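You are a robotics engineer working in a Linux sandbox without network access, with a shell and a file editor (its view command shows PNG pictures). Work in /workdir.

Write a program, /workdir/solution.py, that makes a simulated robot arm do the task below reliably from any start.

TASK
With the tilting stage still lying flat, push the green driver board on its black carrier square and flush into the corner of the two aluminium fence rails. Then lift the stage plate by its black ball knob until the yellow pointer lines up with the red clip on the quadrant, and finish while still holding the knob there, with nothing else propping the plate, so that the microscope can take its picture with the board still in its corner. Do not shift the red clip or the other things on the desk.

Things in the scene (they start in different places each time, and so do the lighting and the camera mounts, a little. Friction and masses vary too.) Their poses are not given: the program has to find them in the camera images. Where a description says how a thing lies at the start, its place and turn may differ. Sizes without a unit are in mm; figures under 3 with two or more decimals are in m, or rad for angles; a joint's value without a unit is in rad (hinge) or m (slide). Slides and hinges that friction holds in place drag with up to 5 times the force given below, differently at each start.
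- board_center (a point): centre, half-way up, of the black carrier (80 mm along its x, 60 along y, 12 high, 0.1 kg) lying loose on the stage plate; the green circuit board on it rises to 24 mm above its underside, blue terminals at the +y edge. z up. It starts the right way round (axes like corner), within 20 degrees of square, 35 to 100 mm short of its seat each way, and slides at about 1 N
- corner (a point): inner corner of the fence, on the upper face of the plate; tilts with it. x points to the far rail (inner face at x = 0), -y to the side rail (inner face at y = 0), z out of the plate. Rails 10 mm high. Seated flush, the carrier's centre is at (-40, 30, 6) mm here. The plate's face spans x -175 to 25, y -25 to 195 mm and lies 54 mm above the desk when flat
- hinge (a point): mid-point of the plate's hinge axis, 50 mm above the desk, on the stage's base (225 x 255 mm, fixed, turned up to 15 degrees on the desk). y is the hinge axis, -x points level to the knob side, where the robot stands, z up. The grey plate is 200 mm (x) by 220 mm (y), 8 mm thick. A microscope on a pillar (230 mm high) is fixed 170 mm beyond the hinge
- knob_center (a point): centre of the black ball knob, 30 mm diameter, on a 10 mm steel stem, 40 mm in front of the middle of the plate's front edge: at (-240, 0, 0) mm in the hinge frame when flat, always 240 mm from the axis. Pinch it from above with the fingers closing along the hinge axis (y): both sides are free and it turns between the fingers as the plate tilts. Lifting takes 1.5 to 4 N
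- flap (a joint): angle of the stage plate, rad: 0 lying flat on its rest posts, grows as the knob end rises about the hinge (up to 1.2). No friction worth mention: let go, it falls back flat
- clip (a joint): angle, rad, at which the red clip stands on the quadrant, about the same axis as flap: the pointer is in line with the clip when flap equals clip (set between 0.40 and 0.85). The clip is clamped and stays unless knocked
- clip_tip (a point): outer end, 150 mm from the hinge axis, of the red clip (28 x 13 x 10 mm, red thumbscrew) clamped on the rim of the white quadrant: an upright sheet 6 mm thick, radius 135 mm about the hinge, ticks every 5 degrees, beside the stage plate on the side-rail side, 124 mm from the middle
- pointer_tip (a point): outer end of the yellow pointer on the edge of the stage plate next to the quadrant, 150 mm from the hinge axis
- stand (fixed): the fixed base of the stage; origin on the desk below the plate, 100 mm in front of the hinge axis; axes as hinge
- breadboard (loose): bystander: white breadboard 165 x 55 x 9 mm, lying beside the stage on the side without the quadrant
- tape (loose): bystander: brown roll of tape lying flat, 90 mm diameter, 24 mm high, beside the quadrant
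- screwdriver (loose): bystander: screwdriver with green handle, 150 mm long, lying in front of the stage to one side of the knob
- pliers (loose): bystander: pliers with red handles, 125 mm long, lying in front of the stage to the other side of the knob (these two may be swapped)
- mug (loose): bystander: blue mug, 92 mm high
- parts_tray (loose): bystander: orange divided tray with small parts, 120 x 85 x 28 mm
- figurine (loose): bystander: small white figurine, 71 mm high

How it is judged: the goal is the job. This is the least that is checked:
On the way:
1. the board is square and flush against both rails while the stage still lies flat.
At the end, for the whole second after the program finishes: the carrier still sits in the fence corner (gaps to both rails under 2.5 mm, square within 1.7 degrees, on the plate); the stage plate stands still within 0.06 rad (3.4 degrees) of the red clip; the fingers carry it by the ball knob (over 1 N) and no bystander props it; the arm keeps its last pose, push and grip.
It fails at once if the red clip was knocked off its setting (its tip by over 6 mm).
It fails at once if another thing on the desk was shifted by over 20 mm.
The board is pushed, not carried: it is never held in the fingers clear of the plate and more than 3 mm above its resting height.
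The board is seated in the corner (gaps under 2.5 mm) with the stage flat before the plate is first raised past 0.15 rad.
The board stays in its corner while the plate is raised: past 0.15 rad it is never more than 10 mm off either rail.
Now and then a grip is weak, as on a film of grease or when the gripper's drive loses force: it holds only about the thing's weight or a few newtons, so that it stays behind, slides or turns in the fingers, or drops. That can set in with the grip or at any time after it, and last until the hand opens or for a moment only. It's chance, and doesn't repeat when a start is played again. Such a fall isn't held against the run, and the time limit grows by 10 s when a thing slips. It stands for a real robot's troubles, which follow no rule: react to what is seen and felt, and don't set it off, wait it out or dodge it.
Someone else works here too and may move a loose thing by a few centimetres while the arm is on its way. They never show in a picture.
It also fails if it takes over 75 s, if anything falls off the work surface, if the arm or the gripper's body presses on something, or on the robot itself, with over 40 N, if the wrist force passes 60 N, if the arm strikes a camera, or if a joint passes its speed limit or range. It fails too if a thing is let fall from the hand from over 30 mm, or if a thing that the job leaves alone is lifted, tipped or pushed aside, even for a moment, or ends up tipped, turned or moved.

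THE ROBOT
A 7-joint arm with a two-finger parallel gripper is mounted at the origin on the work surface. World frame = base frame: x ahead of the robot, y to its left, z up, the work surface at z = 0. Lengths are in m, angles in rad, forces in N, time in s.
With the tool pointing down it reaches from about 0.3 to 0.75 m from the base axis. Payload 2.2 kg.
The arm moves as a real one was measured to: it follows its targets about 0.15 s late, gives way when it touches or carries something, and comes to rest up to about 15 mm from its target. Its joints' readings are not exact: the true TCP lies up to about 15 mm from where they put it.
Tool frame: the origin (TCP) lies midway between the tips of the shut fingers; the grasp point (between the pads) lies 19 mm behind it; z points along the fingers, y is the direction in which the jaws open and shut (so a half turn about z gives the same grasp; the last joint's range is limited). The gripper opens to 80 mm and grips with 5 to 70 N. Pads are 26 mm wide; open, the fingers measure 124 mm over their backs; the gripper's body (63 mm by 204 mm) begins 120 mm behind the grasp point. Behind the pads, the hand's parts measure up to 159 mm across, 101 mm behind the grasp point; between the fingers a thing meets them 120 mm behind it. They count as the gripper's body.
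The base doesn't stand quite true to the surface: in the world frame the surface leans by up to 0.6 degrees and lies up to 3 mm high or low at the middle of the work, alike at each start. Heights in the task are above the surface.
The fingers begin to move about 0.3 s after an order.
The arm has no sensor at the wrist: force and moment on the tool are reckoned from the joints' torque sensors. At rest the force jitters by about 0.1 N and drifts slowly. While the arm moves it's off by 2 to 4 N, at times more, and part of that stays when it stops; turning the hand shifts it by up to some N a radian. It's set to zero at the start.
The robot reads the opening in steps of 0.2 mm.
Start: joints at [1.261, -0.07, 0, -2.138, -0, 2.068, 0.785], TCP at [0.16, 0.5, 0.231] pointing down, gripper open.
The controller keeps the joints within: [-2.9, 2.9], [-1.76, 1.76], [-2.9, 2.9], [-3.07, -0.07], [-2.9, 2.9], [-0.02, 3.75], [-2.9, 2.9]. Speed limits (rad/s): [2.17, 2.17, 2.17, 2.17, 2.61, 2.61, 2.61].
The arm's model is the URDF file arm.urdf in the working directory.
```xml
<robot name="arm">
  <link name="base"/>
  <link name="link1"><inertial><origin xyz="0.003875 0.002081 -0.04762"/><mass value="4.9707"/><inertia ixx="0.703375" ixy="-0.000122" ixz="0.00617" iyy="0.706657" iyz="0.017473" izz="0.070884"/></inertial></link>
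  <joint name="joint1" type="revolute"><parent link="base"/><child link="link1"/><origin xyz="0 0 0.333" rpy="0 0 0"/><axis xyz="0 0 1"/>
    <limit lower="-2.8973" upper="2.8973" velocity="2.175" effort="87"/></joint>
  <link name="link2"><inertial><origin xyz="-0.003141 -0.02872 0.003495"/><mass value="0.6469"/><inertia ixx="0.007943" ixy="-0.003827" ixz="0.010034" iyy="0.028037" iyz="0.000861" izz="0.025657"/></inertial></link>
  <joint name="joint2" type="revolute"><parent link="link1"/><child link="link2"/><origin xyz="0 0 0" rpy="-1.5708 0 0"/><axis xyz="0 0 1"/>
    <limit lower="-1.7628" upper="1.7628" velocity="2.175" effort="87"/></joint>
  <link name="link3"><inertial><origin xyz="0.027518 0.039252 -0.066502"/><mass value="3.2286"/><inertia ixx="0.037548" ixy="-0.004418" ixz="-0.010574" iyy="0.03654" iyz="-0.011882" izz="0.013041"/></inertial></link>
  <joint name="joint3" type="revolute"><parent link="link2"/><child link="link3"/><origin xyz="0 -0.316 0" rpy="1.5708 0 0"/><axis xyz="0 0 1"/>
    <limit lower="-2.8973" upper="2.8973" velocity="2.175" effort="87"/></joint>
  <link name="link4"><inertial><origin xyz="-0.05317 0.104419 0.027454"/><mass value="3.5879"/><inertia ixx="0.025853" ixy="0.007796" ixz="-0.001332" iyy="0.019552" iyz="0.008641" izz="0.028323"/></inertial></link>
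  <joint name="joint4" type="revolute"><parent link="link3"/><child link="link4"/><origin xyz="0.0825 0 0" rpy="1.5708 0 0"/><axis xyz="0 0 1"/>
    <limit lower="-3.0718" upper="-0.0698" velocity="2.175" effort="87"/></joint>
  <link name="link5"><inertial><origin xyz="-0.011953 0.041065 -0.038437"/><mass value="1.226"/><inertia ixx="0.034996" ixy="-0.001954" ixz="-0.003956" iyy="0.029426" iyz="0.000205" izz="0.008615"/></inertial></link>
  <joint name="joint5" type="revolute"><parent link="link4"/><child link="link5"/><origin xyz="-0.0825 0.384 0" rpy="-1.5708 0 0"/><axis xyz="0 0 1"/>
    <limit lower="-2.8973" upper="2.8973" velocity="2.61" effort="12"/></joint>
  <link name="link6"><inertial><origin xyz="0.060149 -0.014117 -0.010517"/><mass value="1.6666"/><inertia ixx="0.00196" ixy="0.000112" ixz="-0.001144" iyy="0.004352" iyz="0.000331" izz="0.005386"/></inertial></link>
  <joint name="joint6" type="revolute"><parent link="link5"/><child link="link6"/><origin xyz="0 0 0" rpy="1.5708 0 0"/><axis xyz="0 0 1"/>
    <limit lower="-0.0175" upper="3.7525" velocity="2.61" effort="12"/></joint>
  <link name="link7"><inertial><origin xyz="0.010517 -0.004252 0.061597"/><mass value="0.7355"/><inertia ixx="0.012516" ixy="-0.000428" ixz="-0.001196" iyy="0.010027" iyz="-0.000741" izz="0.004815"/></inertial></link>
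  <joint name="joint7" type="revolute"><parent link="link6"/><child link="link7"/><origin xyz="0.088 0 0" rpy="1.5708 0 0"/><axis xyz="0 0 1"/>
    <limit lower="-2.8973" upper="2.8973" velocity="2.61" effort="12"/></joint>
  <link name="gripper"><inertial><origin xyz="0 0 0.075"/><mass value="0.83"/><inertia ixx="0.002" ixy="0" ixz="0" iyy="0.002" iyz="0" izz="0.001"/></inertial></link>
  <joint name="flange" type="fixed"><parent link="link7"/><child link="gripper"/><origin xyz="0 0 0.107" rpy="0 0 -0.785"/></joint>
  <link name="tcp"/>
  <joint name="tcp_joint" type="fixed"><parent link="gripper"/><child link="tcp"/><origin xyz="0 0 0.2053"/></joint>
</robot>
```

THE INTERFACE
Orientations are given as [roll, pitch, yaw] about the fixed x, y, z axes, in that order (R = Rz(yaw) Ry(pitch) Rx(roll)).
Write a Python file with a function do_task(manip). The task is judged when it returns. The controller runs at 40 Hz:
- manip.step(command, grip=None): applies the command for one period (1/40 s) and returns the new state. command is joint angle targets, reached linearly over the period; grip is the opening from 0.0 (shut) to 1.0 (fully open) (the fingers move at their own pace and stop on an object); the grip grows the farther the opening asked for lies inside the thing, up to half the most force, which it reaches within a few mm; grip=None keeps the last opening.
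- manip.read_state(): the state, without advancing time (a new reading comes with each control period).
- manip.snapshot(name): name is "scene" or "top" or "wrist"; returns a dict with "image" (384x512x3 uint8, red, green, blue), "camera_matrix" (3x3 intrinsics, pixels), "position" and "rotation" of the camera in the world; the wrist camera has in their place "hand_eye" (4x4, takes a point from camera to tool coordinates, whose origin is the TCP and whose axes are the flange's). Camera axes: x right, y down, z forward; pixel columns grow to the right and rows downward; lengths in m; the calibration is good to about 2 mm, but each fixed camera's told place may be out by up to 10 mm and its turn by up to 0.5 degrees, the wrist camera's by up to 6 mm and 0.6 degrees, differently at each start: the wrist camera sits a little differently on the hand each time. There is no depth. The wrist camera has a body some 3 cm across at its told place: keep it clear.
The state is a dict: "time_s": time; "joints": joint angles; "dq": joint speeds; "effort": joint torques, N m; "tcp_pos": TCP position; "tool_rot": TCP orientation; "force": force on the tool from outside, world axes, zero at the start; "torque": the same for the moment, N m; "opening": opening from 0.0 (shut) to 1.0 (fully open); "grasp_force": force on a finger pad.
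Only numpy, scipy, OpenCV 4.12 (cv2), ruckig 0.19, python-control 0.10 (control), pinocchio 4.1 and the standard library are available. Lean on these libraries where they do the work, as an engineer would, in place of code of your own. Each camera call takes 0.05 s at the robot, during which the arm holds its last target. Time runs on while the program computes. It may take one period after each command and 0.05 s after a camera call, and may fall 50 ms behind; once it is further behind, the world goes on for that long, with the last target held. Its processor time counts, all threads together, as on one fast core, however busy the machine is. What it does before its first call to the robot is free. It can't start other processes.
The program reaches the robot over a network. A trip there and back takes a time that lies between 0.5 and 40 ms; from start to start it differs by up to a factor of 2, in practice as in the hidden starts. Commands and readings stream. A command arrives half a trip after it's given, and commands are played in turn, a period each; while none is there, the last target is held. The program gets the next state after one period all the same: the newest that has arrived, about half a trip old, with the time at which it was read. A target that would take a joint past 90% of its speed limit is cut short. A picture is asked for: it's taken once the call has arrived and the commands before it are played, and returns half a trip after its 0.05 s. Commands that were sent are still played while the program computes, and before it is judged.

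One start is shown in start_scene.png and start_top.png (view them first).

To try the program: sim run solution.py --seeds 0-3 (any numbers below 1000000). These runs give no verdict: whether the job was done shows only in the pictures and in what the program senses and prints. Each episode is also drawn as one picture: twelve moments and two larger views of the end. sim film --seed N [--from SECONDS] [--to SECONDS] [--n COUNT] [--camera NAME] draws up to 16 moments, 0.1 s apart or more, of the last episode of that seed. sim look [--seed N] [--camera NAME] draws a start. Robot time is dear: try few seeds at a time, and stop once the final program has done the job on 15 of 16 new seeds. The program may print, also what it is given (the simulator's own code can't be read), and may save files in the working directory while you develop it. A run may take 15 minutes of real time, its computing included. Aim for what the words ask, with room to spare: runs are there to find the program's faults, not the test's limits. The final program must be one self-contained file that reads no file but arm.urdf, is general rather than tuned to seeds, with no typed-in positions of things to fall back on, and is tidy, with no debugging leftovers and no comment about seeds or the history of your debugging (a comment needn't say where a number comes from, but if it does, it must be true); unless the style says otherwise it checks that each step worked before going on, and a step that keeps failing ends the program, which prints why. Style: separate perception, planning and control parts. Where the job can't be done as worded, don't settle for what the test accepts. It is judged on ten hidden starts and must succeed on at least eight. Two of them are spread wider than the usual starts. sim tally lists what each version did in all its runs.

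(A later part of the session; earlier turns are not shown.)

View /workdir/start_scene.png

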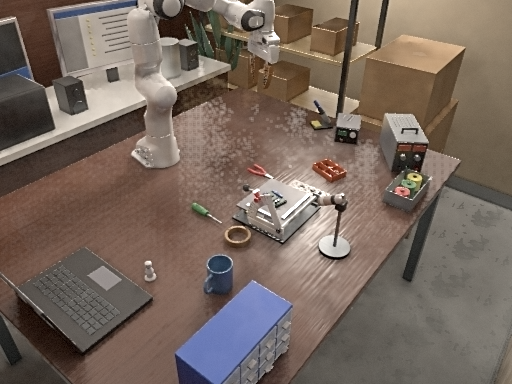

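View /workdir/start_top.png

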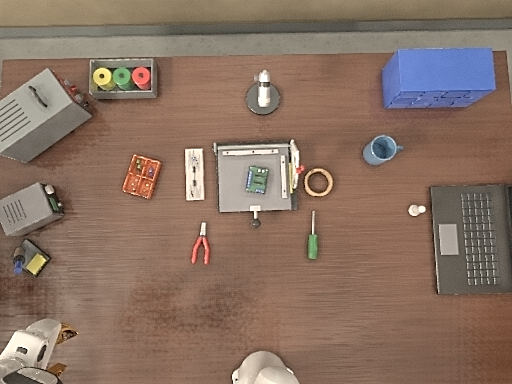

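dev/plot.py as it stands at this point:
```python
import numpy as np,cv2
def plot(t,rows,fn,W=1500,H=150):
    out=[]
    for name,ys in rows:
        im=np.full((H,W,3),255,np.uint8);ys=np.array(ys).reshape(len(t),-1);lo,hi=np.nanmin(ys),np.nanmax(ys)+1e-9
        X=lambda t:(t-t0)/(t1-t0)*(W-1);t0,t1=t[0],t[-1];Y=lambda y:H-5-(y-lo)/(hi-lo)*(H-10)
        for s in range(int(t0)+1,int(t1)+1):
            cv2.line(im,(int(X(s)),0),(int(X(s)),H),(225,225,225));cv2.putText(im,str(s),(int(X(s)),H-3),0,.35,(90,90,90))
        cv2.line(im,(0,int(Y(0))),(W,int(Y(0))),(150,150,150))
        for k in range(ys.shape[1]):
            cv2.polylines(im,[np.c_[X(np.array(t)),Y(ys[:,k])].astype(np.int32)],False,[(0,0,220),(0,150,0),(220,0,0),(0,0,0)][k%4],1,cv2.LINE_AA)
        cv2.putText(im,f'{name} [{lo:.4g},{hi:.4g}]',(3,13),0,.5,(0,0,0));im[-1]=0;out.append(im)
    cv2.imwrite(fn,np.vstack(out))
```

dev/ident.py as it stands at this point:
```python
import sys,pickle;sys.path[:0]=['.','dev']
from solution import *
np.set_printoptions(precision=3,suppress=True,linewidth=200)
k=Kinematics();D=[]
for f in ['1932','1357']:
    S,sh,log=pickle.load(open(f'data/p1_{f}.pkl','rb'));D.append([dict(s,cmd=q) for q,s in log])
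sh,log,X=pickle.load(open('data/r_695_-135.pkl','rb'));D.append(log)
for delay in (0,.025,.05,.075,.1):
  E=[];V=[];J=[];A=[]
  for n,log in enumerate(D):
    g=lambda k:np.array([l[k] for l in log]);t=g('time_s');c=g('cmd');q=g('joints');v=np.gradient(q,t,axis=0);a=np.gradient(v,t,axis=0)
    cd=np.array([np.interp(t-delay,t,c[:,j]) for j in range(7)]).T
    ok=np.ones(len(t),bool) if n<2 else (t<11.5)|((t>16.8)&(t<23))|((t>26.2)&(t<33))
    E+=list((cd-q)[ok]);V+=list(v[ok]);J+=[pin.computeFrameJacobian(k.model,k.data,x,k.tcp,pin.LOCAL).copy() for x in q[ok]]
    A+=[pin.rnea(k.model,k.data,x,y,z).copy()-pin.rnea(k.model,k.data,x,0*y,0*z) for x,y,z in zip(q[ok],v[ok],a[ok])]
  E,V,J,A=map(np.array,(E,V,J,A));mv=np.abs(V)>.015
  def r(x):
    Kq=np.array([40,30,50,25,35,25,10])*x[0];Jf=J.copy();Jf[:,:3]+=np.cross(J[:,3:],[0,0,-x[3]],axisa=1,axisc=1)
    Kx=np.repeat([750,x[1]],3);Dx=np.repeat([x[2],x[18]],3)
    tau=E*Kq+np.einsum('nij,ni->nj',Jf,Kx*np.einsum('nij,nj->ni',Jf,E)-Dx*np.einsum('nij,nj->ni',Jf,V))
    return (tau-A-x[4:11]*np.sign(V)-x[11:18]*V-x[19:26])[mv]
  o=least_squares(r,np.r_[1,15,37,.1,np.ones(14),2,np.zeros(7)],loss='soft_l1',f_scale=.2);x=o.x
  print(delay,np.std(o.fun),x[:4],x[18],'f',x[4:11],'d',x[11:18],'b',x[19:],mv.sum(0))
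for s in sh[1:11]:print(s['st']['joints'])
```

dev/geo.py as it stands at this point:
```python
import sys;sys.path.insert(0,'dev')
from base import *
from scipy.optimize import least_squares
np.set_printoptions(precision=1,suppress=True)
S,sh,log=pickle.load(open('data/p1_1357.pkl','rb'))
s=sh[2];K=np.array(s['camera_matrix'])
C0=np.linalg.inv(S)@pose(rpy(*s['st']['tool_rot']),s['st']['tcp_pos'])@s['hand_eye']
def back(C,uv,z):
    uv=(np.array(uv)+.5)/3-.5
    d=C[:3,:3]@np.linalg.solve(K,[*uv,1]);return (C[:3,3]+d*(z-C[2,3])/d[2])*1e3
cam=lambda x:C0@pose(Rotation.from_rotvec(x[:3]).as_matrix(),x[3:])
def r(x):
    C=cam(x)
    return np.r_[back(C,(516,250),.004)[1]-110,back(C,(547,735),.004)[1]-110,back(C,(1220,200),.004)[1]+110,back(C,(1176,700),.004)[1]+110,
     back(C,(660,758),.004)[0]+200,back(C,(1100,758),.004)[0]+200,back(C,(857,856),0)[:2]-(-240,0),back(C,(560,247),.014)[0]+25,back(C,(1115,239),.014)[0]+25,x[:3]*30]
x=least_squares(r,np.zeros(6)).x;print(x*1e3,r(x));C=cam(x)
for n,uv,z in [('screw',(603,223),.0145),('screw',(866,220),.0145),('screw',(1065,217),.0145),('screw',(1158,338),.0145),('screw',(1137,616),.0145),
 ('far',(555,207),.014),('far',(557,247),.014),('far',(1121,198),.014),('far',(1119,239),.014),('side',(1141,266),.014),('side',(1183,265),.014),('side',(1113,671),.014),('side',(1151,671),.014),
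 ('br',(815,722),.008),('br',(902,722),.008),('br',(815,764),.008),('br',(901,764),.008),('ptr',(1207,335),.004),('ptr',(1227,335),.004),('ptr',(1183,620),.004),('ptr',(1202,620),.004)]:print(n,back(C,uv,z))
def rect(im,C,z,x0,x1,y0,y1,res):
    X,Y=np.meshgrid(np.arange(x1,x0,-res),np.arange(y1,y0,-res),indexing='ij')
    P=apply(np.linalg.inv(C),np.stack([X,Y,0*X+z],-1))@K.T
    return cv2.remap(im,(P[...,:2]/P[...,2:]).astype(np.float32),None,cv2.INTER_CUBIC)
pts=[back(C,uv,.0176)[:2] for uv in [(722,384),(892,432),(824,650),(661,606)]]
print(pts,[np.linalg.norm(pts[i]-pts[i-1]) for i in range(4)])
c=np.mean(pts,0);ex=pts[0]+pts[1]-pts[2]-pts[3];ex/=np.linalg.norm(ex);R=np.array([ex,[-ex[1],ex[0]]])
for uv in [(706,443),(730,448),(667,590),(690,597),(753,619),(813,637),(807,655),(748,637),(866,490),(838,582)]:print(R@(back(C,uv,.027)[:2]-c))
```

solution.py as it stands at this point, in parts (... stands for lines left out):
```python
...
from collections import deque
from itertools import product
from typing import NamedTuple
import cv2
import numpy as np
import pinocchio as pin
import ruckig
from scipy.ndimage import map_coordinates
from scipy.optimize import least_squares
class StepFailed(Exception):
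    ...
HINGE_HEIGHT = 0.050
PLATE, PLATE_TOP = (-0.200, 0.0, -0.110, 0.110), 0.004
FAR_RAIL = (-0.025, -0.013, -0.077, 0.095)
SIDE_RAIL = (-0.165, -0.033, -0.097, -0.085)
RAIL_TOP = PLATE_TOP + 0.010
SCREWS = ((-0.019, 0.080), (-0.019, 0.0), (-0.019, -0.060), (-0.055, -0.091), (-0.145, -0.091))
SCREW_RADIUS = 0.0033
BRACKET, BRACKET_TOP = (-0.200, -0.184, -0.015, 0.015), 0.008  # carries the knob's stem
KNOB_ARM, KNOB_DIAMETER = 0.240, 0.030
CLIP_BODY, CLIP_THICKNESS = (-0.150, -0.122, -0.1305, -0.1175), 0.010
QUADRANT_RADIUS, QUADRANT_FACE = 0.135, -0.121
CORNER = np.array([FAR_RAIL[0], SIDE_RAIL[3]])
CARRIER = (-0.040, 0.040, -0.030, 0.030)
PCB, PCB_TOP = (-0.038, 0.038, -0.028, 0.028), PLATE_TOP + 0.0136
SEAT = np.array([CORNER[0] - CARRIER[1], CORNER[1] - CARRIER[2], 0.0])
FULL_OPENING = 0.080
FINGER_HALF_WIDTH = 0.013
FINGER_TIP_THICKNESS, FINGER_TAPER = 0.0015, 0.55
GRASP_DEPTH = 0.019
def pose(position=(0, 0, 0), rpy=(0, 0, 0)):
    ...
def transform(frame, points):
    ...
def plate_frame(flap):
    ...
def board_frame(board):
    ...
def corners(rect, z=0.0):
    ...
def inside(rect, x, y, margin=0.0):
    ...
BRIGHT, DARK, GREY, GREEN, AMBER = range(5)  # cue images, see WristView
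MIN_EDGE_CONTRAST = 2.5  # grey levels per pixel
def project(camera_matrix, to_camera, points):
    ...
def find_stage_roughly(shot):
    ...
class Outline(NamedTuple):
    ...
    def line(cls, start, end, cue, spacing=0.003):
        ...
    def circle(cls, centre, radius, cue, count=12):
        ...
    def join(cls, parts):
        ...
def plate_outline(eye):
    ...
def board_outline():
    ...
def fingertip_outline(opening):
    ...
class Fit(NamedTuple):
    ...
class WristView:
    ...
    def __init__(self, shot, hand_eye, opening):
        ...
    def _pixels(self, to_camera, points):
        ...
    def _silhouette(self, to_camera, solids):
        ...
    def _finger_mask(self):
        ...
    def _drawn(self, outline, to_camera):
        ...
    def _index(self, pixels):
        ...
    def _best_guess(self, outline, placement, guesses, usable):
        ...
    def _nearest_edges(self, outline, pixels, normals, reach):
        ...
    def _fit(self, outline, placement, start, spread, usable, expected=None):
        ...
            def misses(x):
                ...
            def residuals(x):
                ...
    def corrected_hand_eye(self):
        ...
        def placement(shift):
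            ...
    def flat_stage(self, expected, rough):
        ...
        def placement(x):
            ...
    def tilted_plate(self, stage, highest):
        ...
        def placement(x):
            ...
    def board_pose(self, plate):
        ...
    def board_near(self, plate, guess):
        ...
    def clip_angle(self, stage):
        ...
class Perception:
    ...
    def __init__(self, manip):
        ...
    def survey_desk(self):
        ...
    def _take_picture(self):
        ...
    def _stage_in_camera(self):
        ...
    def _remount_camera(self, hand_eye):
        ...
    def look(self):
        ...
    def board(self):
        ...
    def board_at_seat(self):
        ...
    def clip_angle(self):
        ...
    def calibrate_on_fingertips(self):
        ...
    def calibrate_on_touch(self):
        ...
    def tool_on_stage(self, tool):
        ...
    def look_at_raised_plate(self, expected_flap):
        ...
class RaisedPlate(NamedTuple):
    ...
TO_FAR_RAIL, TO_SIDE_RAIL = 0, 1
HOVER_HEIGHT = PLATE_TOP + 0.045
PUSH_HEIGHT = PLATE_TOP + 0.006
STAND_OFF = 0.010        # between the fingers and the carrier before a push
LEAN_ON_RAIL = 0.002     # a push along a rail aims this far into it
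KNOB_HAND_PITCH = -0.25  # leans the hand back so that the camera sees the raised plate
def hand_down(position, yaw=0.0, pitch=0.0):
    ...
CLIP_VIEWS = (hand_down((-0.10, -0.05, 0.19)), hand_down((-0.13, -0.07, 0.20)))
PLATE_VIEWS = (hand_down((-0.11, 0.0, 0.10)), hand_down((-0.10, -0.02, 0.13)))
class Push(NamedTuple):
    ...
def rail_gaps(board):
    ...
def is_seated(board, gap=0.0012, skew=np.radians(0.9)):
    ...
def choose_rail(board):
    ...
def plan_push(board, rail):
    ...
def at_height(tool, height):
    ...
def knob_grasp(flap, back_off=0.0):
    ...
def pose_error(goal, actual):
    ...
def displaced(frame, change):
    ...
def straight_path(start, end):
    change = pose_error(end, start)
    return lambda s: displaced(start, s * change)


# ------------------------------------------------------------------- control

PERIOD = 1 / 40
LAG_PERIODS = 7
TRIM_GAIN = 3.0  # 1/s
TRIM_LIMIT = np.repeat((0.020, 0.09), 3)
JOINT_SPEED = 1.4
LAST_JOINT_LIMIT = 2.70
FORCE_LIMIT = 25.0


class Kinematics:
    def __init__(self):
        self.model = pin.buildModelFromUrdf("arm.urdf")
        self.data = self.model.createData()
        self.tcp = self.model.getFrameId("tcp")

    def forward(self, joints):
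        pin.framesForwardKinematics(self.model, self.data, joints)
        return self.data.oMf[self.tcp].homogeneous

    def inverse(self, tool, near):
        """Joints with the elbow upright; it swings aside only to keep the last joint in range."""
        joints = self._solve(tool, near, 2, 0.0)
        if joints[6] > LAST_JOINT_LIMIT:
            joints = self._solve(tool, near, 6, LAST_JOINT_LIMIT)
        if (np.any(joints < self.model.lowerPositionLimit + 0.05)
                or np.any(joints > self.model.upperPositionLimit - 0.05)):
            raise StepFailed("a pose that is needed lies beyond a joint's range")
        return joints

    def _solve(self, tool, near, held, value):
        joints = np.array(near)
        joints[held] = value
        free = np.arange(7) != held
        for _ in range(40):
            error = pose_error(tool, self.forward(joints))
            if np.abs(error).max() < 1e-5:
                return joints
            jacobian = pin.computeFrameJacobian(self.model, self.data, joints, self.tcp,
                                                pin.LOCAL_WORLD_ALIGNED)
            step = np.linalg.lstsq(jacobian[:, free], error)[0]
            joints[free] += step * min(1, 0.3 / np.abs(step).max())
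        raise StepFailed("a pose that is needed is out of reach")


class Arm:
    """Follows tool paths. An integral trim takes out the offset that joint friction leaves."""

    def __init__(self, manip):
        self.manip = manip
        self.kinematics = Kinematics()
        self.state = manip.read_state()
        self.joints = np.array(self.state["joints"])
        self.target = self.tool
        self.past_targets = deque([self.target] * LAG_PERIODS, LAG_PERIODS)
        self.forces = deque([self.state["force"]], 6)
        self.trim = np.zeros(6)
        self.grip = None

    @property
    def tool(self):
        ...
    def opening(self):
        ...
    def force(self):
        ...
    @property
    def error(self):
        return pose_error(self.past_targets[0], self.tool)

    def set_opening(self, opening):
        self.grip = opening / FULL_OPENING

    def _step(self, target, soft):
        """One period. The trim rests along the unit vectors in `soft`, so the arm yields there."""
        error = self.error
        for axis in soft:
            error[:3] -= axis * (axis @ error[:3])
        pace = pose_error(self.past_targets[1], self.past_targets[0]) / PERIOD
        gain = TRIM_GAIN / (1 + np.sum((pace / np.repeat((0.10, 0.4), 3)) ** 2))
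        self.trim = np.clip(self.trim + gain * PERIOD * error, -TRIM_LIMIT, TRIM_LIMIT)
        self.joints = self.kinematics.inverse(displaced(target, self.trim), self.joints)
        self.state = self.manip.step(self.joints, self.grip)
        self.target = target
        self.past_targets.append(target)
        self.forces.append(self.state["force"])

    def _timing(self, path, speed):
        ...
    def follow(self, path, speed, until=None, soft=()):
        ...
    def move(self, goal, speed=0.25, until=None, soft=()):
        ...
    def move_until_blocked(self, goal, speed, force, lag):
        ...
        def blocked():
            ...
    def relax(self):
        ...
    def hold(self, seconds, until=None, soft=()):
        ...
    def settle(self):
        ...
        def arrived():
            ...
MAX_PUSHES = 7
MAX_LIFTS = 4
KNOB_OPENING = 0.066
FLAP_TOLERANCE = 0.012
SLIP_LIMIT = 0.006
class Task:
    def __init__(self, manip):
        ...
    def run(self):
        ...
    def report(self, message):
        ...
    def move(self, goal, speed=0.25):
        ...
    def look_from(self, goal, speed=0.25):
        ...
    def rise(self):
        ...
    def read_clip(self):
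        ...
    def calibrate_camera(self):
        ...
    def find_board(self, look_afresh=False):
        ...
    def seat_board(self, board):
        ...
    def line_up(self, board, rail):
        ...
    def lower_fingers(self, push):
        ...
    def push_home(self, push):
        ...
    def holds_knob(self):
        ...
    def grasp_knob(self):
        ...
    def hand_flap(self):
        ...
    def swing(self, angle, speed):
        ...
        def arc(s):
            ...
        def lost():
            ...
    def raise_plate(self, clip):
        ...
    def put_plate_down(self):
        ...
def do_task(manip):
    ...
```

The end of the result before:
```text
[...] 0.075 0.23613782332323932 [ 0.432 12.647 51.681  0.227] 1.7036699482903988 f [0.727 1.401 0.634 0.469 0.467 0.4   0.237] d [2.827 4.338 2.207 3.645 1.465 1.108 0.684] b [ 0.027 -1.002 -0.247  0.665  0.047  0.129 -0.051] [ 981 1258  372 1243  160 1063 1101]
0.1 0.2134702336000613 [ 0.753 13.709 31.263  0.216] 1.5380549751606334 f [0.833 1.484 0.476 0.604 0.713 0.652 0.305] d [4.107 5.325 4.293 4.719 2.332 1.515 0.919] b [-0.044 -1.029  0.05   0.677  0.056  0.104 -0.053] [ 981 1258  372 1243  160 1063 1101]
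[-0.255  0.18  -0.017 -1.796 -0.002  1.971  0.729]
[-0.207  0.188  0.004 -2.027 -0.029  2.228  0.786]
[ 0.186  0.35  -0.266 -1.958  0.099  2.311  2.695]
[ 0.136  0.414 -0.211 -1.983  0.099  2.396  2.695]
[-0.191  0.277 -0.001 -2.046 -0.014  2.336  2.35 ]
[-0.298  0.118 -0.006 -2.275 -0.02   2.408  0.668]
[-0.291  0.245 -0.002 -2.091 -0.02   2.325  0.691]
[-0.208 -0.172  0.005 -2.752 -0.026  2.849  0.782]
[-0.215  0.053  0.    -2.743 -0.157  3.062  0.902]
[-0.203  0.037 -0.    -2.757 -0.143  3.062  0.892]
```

```bash
cd /workdir; sed -i 's/(0,.025,.05,.075,.1)/(.1,.11,.125)/; s/\[0,0,-x\[3\]\]/[0,0,-.2053]/' dev/ident.py; python3 dev/ident.py | head -3; cat > dev/ident2.py <<'E'
import sys,pickle;sys.path[:0]=['.','dev']
from solution import *
np.set_printoptions(precision=1,suppress=True,linewidth=200)
k=Kinematics();obs=[]
sh,log,X=pickle.load(open('data/r_695_-135.pkl','rb'))
_,sh2,log2=pickle.load(open('data/p1_1357.pkl','rb'))
for shots,lg in((sh[1:11],log),(sh2[2:],[s for q,s in log2])):
  S=sh[1]['S']
  for s in shots:
    st=s['st'];T=pose(st['tcp_pos'],st['tool_rot']);P=WristView(s,X,st['opening']*.08).flat_stage(np.linalg.inv(T@X)@S,s is shots[0]);S=T@X@P
    obs.append((np.array([l['joints'] for l in lg if l['time_s']<=st['time_s']])[::4],st['joints'],P))
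def play(h,b):
    y=h[0].copy()
    for q in h:y=np.clip(y,q-b,q+b)
    return y-h[-1]
for use in (0,1):
  def r(x):
    o=[]
    for h,q,P in obs:
        M=pose((-.13,0,0));e=pose_error(k.forward(q+x[:7]+use*play(h,np.abs(x[19:26])))@X@pose(x[7:10],x[10:13])@P@M,S@pose(x[13:16],x[16:19])@M)
        o+=list(e/np.repeat([.0005,.002],3))
    return np.r_[o,x[:7]/.01,x[7:10]/.002,x[10:13]/.007,x[19:]/.005]
  o=least_squares(r,np.r_[np.zeros(19),np.full(7,.002)],x_scale=.001);print(o.cost,o.x*1e3);print(o.fun[:6*len(obs)].reshape(-1,6)*np.repeat([.5,2],3))
E
python3 dev/ident2.py
```

```text
0.1 0.21721324192921102 [  0.825  14.068  30.702 -29.967] 1.5965876999136648 f [0.856 1.494 0.506 0.626 0.773 0.712 0.322] d [4.482 5.416 4.784 5.07  2.576 1.601 0.985] b [-0.069 -1.038  0.089  0.7    0.06   0.105 -0.055] [ 981 1258  372 1243  160 1063 1101]
0.11 0.22396152335662783 [ 0.883 14.224 22.727 31.045] 1.4693906131228072 f [0.878 1.501 0.472 0.654 0.812 0.757 0.334] d [4.466 5.486 4.904 5.068 2.538 1.507 0.965] b [-0.076 -1.031  0.139  0.692  0.062  0.098 -0.054] [ 981 1258  372 1243  160 1063 1101]
0.125 0.25758714431589985 [  0.899  14.239  11.168 -13.698] 1.248519191482918 f [0.885 1.486 0.41  0.674 0.817 0.769 0.339] d [4.102 5.253 4.584 4.769 2.208 1.161 0.852] b [-0.07  -1.011  0.188  0.678  0.064  0.094 -0.051] [ 981 1258  372 1243  160 1063 1101]
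60.37395789768816 [  0.   -5.8  -1.5  -8.4  21.9  -7.5  14.2   0.9   1.1   2.    0.8  -5.6   5.1  -7.8  -4.4  -5.9  21.6  16.1 -39.6   0.    0.    0.    0.    0.    0.    0. ]
[[ 0.4 -0.4  0.1  3.   1.4 -0.4]
 [-0.2 -0.1 -0.2  2.   1.6  0.4]
 [ 0.1  0.4  0.6 -1.3  0.5 -1.1]
 [-0.1  0.6  0.3 -2.4  1.6 -1.5]
 [ 0.9 -0.2 -0.2  2.2  0.9 -0.3]
 [ 0.2 -0.7 -0.6  5.6  2.4 -3.2]
 [ 0.  -0.3 -0.3  3.7  3.1  0.6]
 [ 0.4  0.2 -0.6 -3.  -1.1  0.5]
 [-0.4  0.2  0.6 -6.6 -0.1  1.7]
 [-0.1  0.7 -0.3 -3.3  0.   0.8]
 [ 0.2 -0.2  0.4  3.8 -0.7 -0.3]
 [ 0.2 -0.2  0.2  4.9 -3.  -0.3]
 [ 0.1 -0.3 -0.2  3.2  0.9 -0.2]
 [-0.3 -0.3 -0.1 -1.3  0.9  0. ]
 [-0.5  1.   0.3 -3.1 -3.4  1. ]
 [-0.5 -0.2  0.  -2.2 -0.   0.8]
 [-0.5 -0.2 -0.1 -5.2 -4.8  1.5]]
188.99673665566988 [ 4.9 -3.5  3.1  1.8 16.  -4.9  2.1  1.   0.8  1.7  0.8 -4.6  0.8 -1.   4.  -0.8 16.2  4.6 -7.9  1.4  0.5 -0.   0.7 -0.   0.3  2.1]
[[-0.5 -2.3 -0.3  4.1  1.7 -0.6]
 [-0.2 -2.  -0.3  4.4  1.8 -1.3]
 [ 0.1  0.8 -0.6  2.1  1.8  0.9]
 [-0.   1.5 -0.6  2.2  1.9  0.8]
 [-0.4 -1.6 -0.7  5.1  0.4 -1.6]
 [-0.7  0.3 -0.7  7.3  3.3 -1.4]
 [-1.5 -0.8 -0.8  6.2  3.4  0.7]
 [ 0.5  1.8  0.8 -5.2  0.3 -0.3]
 [-0.1  4.1  1.3 -5.5  0.5  0.2]
 [ 0.5  3.   0.5 -2.2  0.5 -3.4]
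 [ 0.7 -1.5  0.5  4.9 -0.8 -0.3]
 [ 0.8 -1.5  0.4  6.  -3.1 -0.3]
 [ 0.3 -1.   0.1  5.1  0.1 -3.5]
 [ 0.3 -0.1  0.2  2.1  0.4 -0.9]
 [ 0.1 -0.4 -0.4  0.6 -4.1 -5.3]
 [-0.5 -0.1 -0.4  1.3 -1.1 -2.5]
 [ 0.5  0.7  0.9 -2.4 -5.2  0.6]]
```

```bash
cd /workdir; python3 - <<'E'
s=open('solution.py').read()
def rep(a,b):
    global s
    assert s.count(a)==1,a
    s=s.replace(a,b)
rep('''FORCE_LIMIT = 25.0
''','''FORCE_LIMIT = 28.0
YIELD_RATE = 0.002  # m/s per N

# The arm's servo and joint friction, fitted to recorded free motions.
JOINT_STIFFNESS = np.diag([34.0, 26, 43, 21, 30, 21, 8.5])
FLANGE_STIFFNESS = np.diag(np.repeat((750.0, 14.0), 3))
DRY_FRICTION = np.array([0.85, 1.5, 0.5, 0.63, 0.78, 0.72, 0.32])
VISCOUS_FRICTION = np.array([4.5, 5.4, 4.8, 5.1, 2.5, 1.6, 1.0])
''')
rep('LAG_PERIODS = 7','LAG_PERIODS = 6')
rep('''        self.tcp = self.model.getFrameId("tcp")
''','''        self.tcp = self.model.getFrameId("tcp")
        self.flange = self.model.getFrameId("gripper")
''')
rep('''    def _solve(self''','''    def sag(self, joints, torques):
        """How far the servo lets the joints give way under these torques."""
        jacobian = pin.computeFrameJacobian(self.model, self.data, joints, self.flange, pin.LOCAL)
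        return np.linalg.solve(JOINT_STIFFNESS + jacobian.T @ FLANGE_STIFFNESS @ jacobian, torques)

    def _solve(self''')
rep('''"""Follows tool paths. An integral trim takes out the offset that joint friction leaves."""''','''"""Follows tool paths, with feed-forward for joint friction and an integral trim for the rest."""''')
rep('''        self.trim = np.zeros(6)
''','''        self.trim = np.zeros(6)
        self.planned_joints = self.kinematics.inverse(self.target, self.joints)
        self.sliding = np.zeros(7)  # -1 to 1: the way in which each joint last moved
        self.speeds = np.zeros(7)
''')
rep('''        self.state = self.manip.step(self.joints, self.grip)
''','''        self.state = self.manip.step(self.joints + self._friction_lead(target), self.grip)
''')
rep('''    def _step(self''','''    def _friction_lead(self, target):
        """The lead that the joint targets need to overcome friction on the way to `target`."""
        planned = self.kinematics.inverse(target, self.planned_joints)
        change, self.planned_joints = planned - self.planned_joints, planned
        self.sliding = np.clip(self.sliding + np.clip(change / 0.001, -0.5, 0.5), -1, 1)
        self.speeds += 0.6 * (change / PERIOD - self.speeds)
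        friction = DRY_FRICTION * self.sliding + VISCOUS_FRICTION * self.speeds
        return self.kinematics.sag(planned, FF * friction)

    def _step(self''')
rep('PERIOD = 1 / 40\n','PERIOD = 1 / 40\nFF = 0.85\n')
open('solution.py','w').write(s)
E
cat > dev/toy.py <<'E'
import sys,pickle;sys.path[:0]=['.','dev']
import solution
from solution import *
from plot import plot
np.set_printoptions(precision=3,suppress=True,linewidth=200)
sh,log,X=pickle.load(open('data/r_695_-135.pkl','rb'));k=Kinematics()
print('fk check',max(np.abs(k.forward(l['joints'])[:3,3]-l['tcp_pos']).max() for l in log))
class Toy:
    def __init__(s):
        s.q=np.array(log[0]['joints']);s.v=np.zeros(7);s.c=deque([s.q.copy()]*5,5);s.z=np.zeros(7);s.vm=0;s.cm=0
    def read_state(s):
        T=k.forward(s.q);return dict(joints=s.q.copy(),dq=s.v.copy(),tcp_pos=T[:3,3].copy(),tool_rot=pin.rpy.matrixToRpy(T[:3,:3]),force=np.zeros(3),opening=1)
    def step(s,c,g):
        a=s.c[0];s.cm=max(s.cm,np.abs(c-s.c[-1]).max()*40);s.c.append(c.copy());b=s.c[0]
        J=pin.computeFrameJacobian(k.model,k.data,s.q,k.flange,pin.LOCAL);K=JOINT_STIFFNESS+J.T@FLANGE_STIFFNESS@J
        D=np.diag(VISCOUS_FRICTION)+J.T@np.diag(np.repeat([30,1.6],3))@J;M=pin.crba(k.model,k.data,s.q);M=np.triu(M)+np.triu(M,1).T+.1*np.eye(7);h=.001;Mi=np.linalg.inv(M+h*D)
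        for i in range(25):
            s.z=np.clip(s.z+s.v*h/2e-4,-1,1)
            s.v=Mi@(M@s.v+h*(K@(a+(b-a)*i/25-s.q)-DRY_FRICTION*s.z-[0,-1,0,.7,0,.1,0]));s.q=s.q+h*s.v
        s.vm=max(s.vm,np.abs(s.v).max())
        return s.read_state()
rows=[]
for ff,lag,g in((0,7,3),(.85,6,3),(.85,6,2),(1,6,2),(.85,7,2),(.7,6,2)):
    solution.FF,solution.LAG_PERIODS,solution.TRIM_GAIN=ff,lag,g
    m=Toy();a=Arm(m);E=[]
    for l in log:a._step(l['target'],());E.append(a.error)
    E=np.array(E);print(ff,lag,g,E[160:].std(0)*1e3,m.vm,m.cm);rows.append((str((ff,lag,g)),np.clip(E[:,:3]*1e3,-15,15)))
plot([l['time_s'] for l in log],rows,'z.png')
E
python3 dev/toy.py
```

View /workdir/z.png

```text
fk check 4.863128773124892e-06
0 7 3 [ 3.492  1.47   2.62   4.787 15.403 19.098] 1.453084574652007 2.2971134916068374
0.85 6 3 [ 3.868  1.741  2.887  5.062 11.45  13.857] 1.998867618585132 4.612519893012014
0.85 6 2 [ 3.626  1.768  3.     5.313 10.502 16.191] 1.9068155569241865 4.63761527961582
1 6 2 [ 3.825  1.971  3.065  6.774 14.329 15.7  ] 1.827439708813268 4.99033064252228
0.85 7 2 [ 3.138  1.645  2.629  5.433 10.086 11.469] 1.720685422671345 4.637212163712118
0.7 6 2 [ 3.008  1.675  2.962  4.829  6.19  18.45 ] 1.8688178423500499 4.103162519872371
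```

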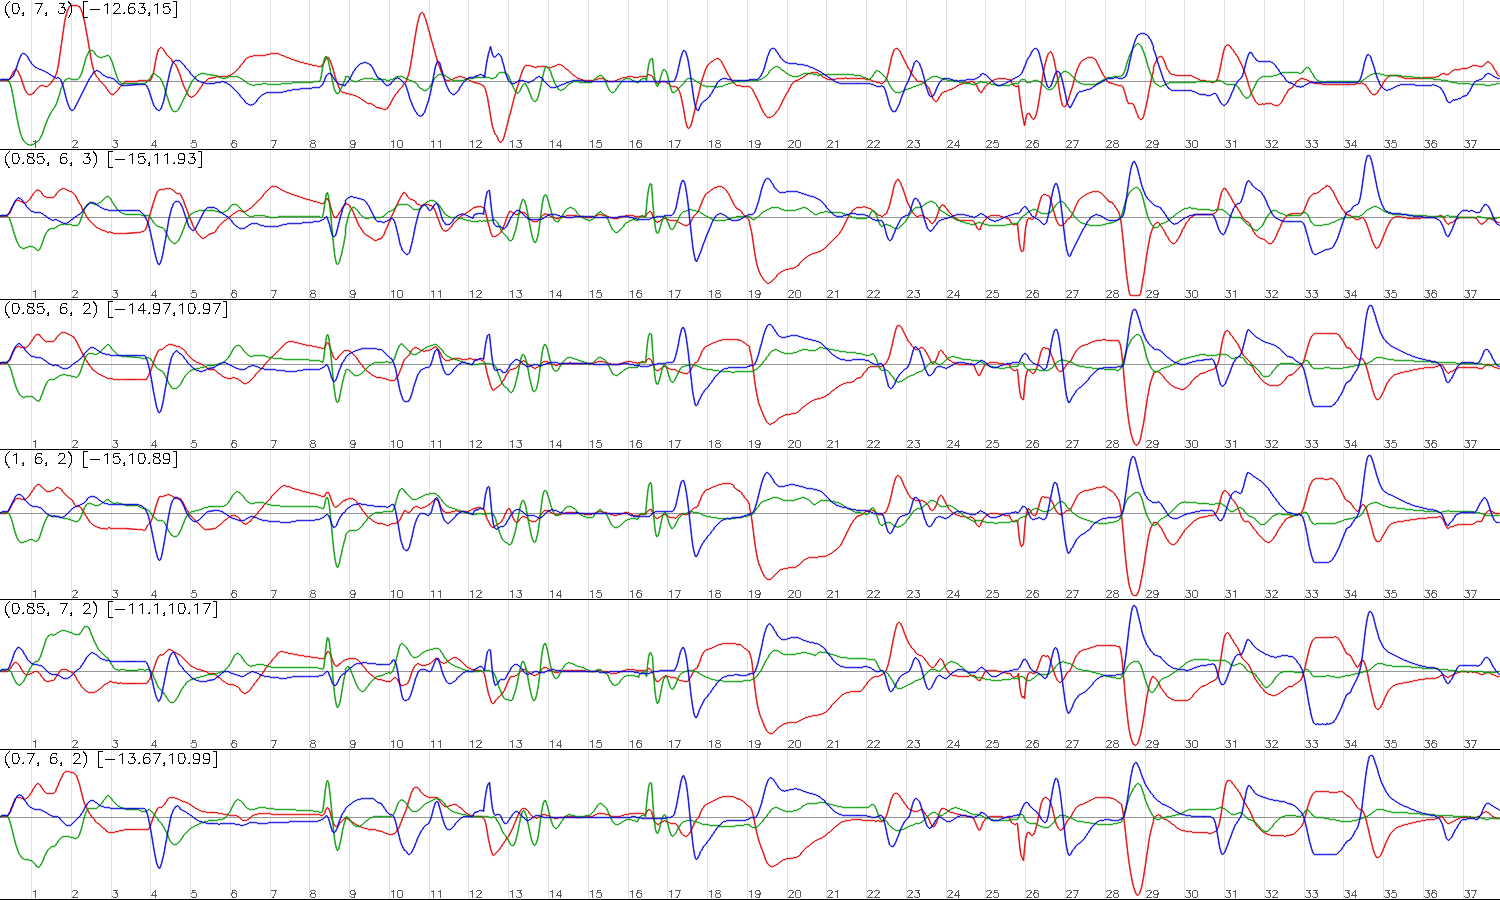

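```bash
cd /workdir; python3 - <<'E'
s=open('solution.py').read()
def rep(a,b):
    global s
    assert s.count(a)==1,a
    s=s.replace(a,b)
def between(a,b,new):
    global s
    i=s.index(a);j=s.index(b,i);s=s[:i]+new+s[j:]
between('    def sag(','    def _solve','''    def lead(self, joints, speeds, accelerations, sliding):
        """How far the targets must run ahead of the joints for the servo to drive this motion."""
        jacobian = pin.computeFrameJacobian(self.model, self.data, joints, self.flange, pin.LOCAL)
        torques = (pin.rnea(self.model, self.data, joints, speeds, accelerations)
                   + jacobian.T @ FLANGE_DAMPING @ jacobian @ speeds
                   + VISCOUS_FRICTION * speeds + FF * DRY_FRICTION * sliding)
        return np.linalg.solve(JOINT_STIFFNESS + jacobian.T @ FLANGE_STIFFNESS @ jacobian, torques)

''')
rep('''        self.data = self.model''','''        self.model.gravity.setZero()  # the servo carries the arm's weight
        self.data = self.model''')
rep('DRY_FRICTION = ','FLANGE_DAMPING = np.diag(np.repeat((30.0, 1.6), 3))\nDRY_FRICTION = ')
between('        self.speeds += 0.6','    def _step','''        speed_change = 0.6 * (change / PERIOD - self.speeds)
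        self.speeds += speed_change
        self.accelerations += 0.6 * (speed_change / PERIOD - self.accelerations)
        return self.kinematics.lead(planned, self.speeds, self.accelerations, self.sliding)

''')
rep('''        self.speeds = np.zeros(7)
''','''        self.speeds = np.zeros(7)
        self.accelerations = np.zeros(7)
''')
rep('''        self.trim = np.clip(''','''        if not pace.any():
            gain *= REST
        self.trim = np.clip(''')
rep('FF = 0.85\n','FF = 0.85\nREST = 0\n')
open('solution.py','w').write(s)
t=open('dev/toy.py').read()
t=t.replace('for ff,lag,g in((0,7,3),(.85,6,3),(.85,6,2),(1,6,2),(.85,7,2),(.7,6,2)):','for ff,lag,g,solution.REST in((1,6,1.5,0),(.85,6,1.5,0),(.85,5,1.5,0),(.85,7,1.5,0),(.85,6,3,0),(.7,6,1.5,0),(1.2,6,1.5,0),(.85,6,1.5,1)):')
open('dev/toy.py','w').write(t)
E
sed -i 's/if not pace.any():/if np.abs(pace).max() < 1e-5:/' solution.py; python3 dev/toy.py
```

View /workdir/z.png

```text
fk check 4.863128773124892e-06
1 6 1.5 [ 1.332  1.14   1.471  3.915  4.618 12.151] 1.5183120821891374 4.737857981324765
0.85 6 1.5 [1.202 0.978 1.232 3.173 3.595 9.856] 1.5819064559129867 5.243550058986988
0.85 5 1.5 [1.101 0.943 1.221 3.389 3.865 8.92 ] 1.8082043632998779 5.911050900531642
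0.85 7 1.5 [ 1.579  1.313  1.698  3.208  3.895 14.726] 1.5008174690592864 4.31944691012491
0.85 6 3 [ 1.347  1.165  1.32   4.118  4.378 10.154] 1.5065415969906677 4.6201292361353525
0.7 6 1.5 [1.295 0.964 1.087 3.424 4.352 8.327] 1.6344774813018994 5.205220965328433
1.2 6 1.5 [ 1.8    1.661  1.925  5.82   7.634 14.323] 1.4965386609935913 4.365804874498069
0.85 6 1.5 [ 1.73   1.339  1.655  4.975  6.612 12.299] 1.5852546072707474 5.238356506397501
```

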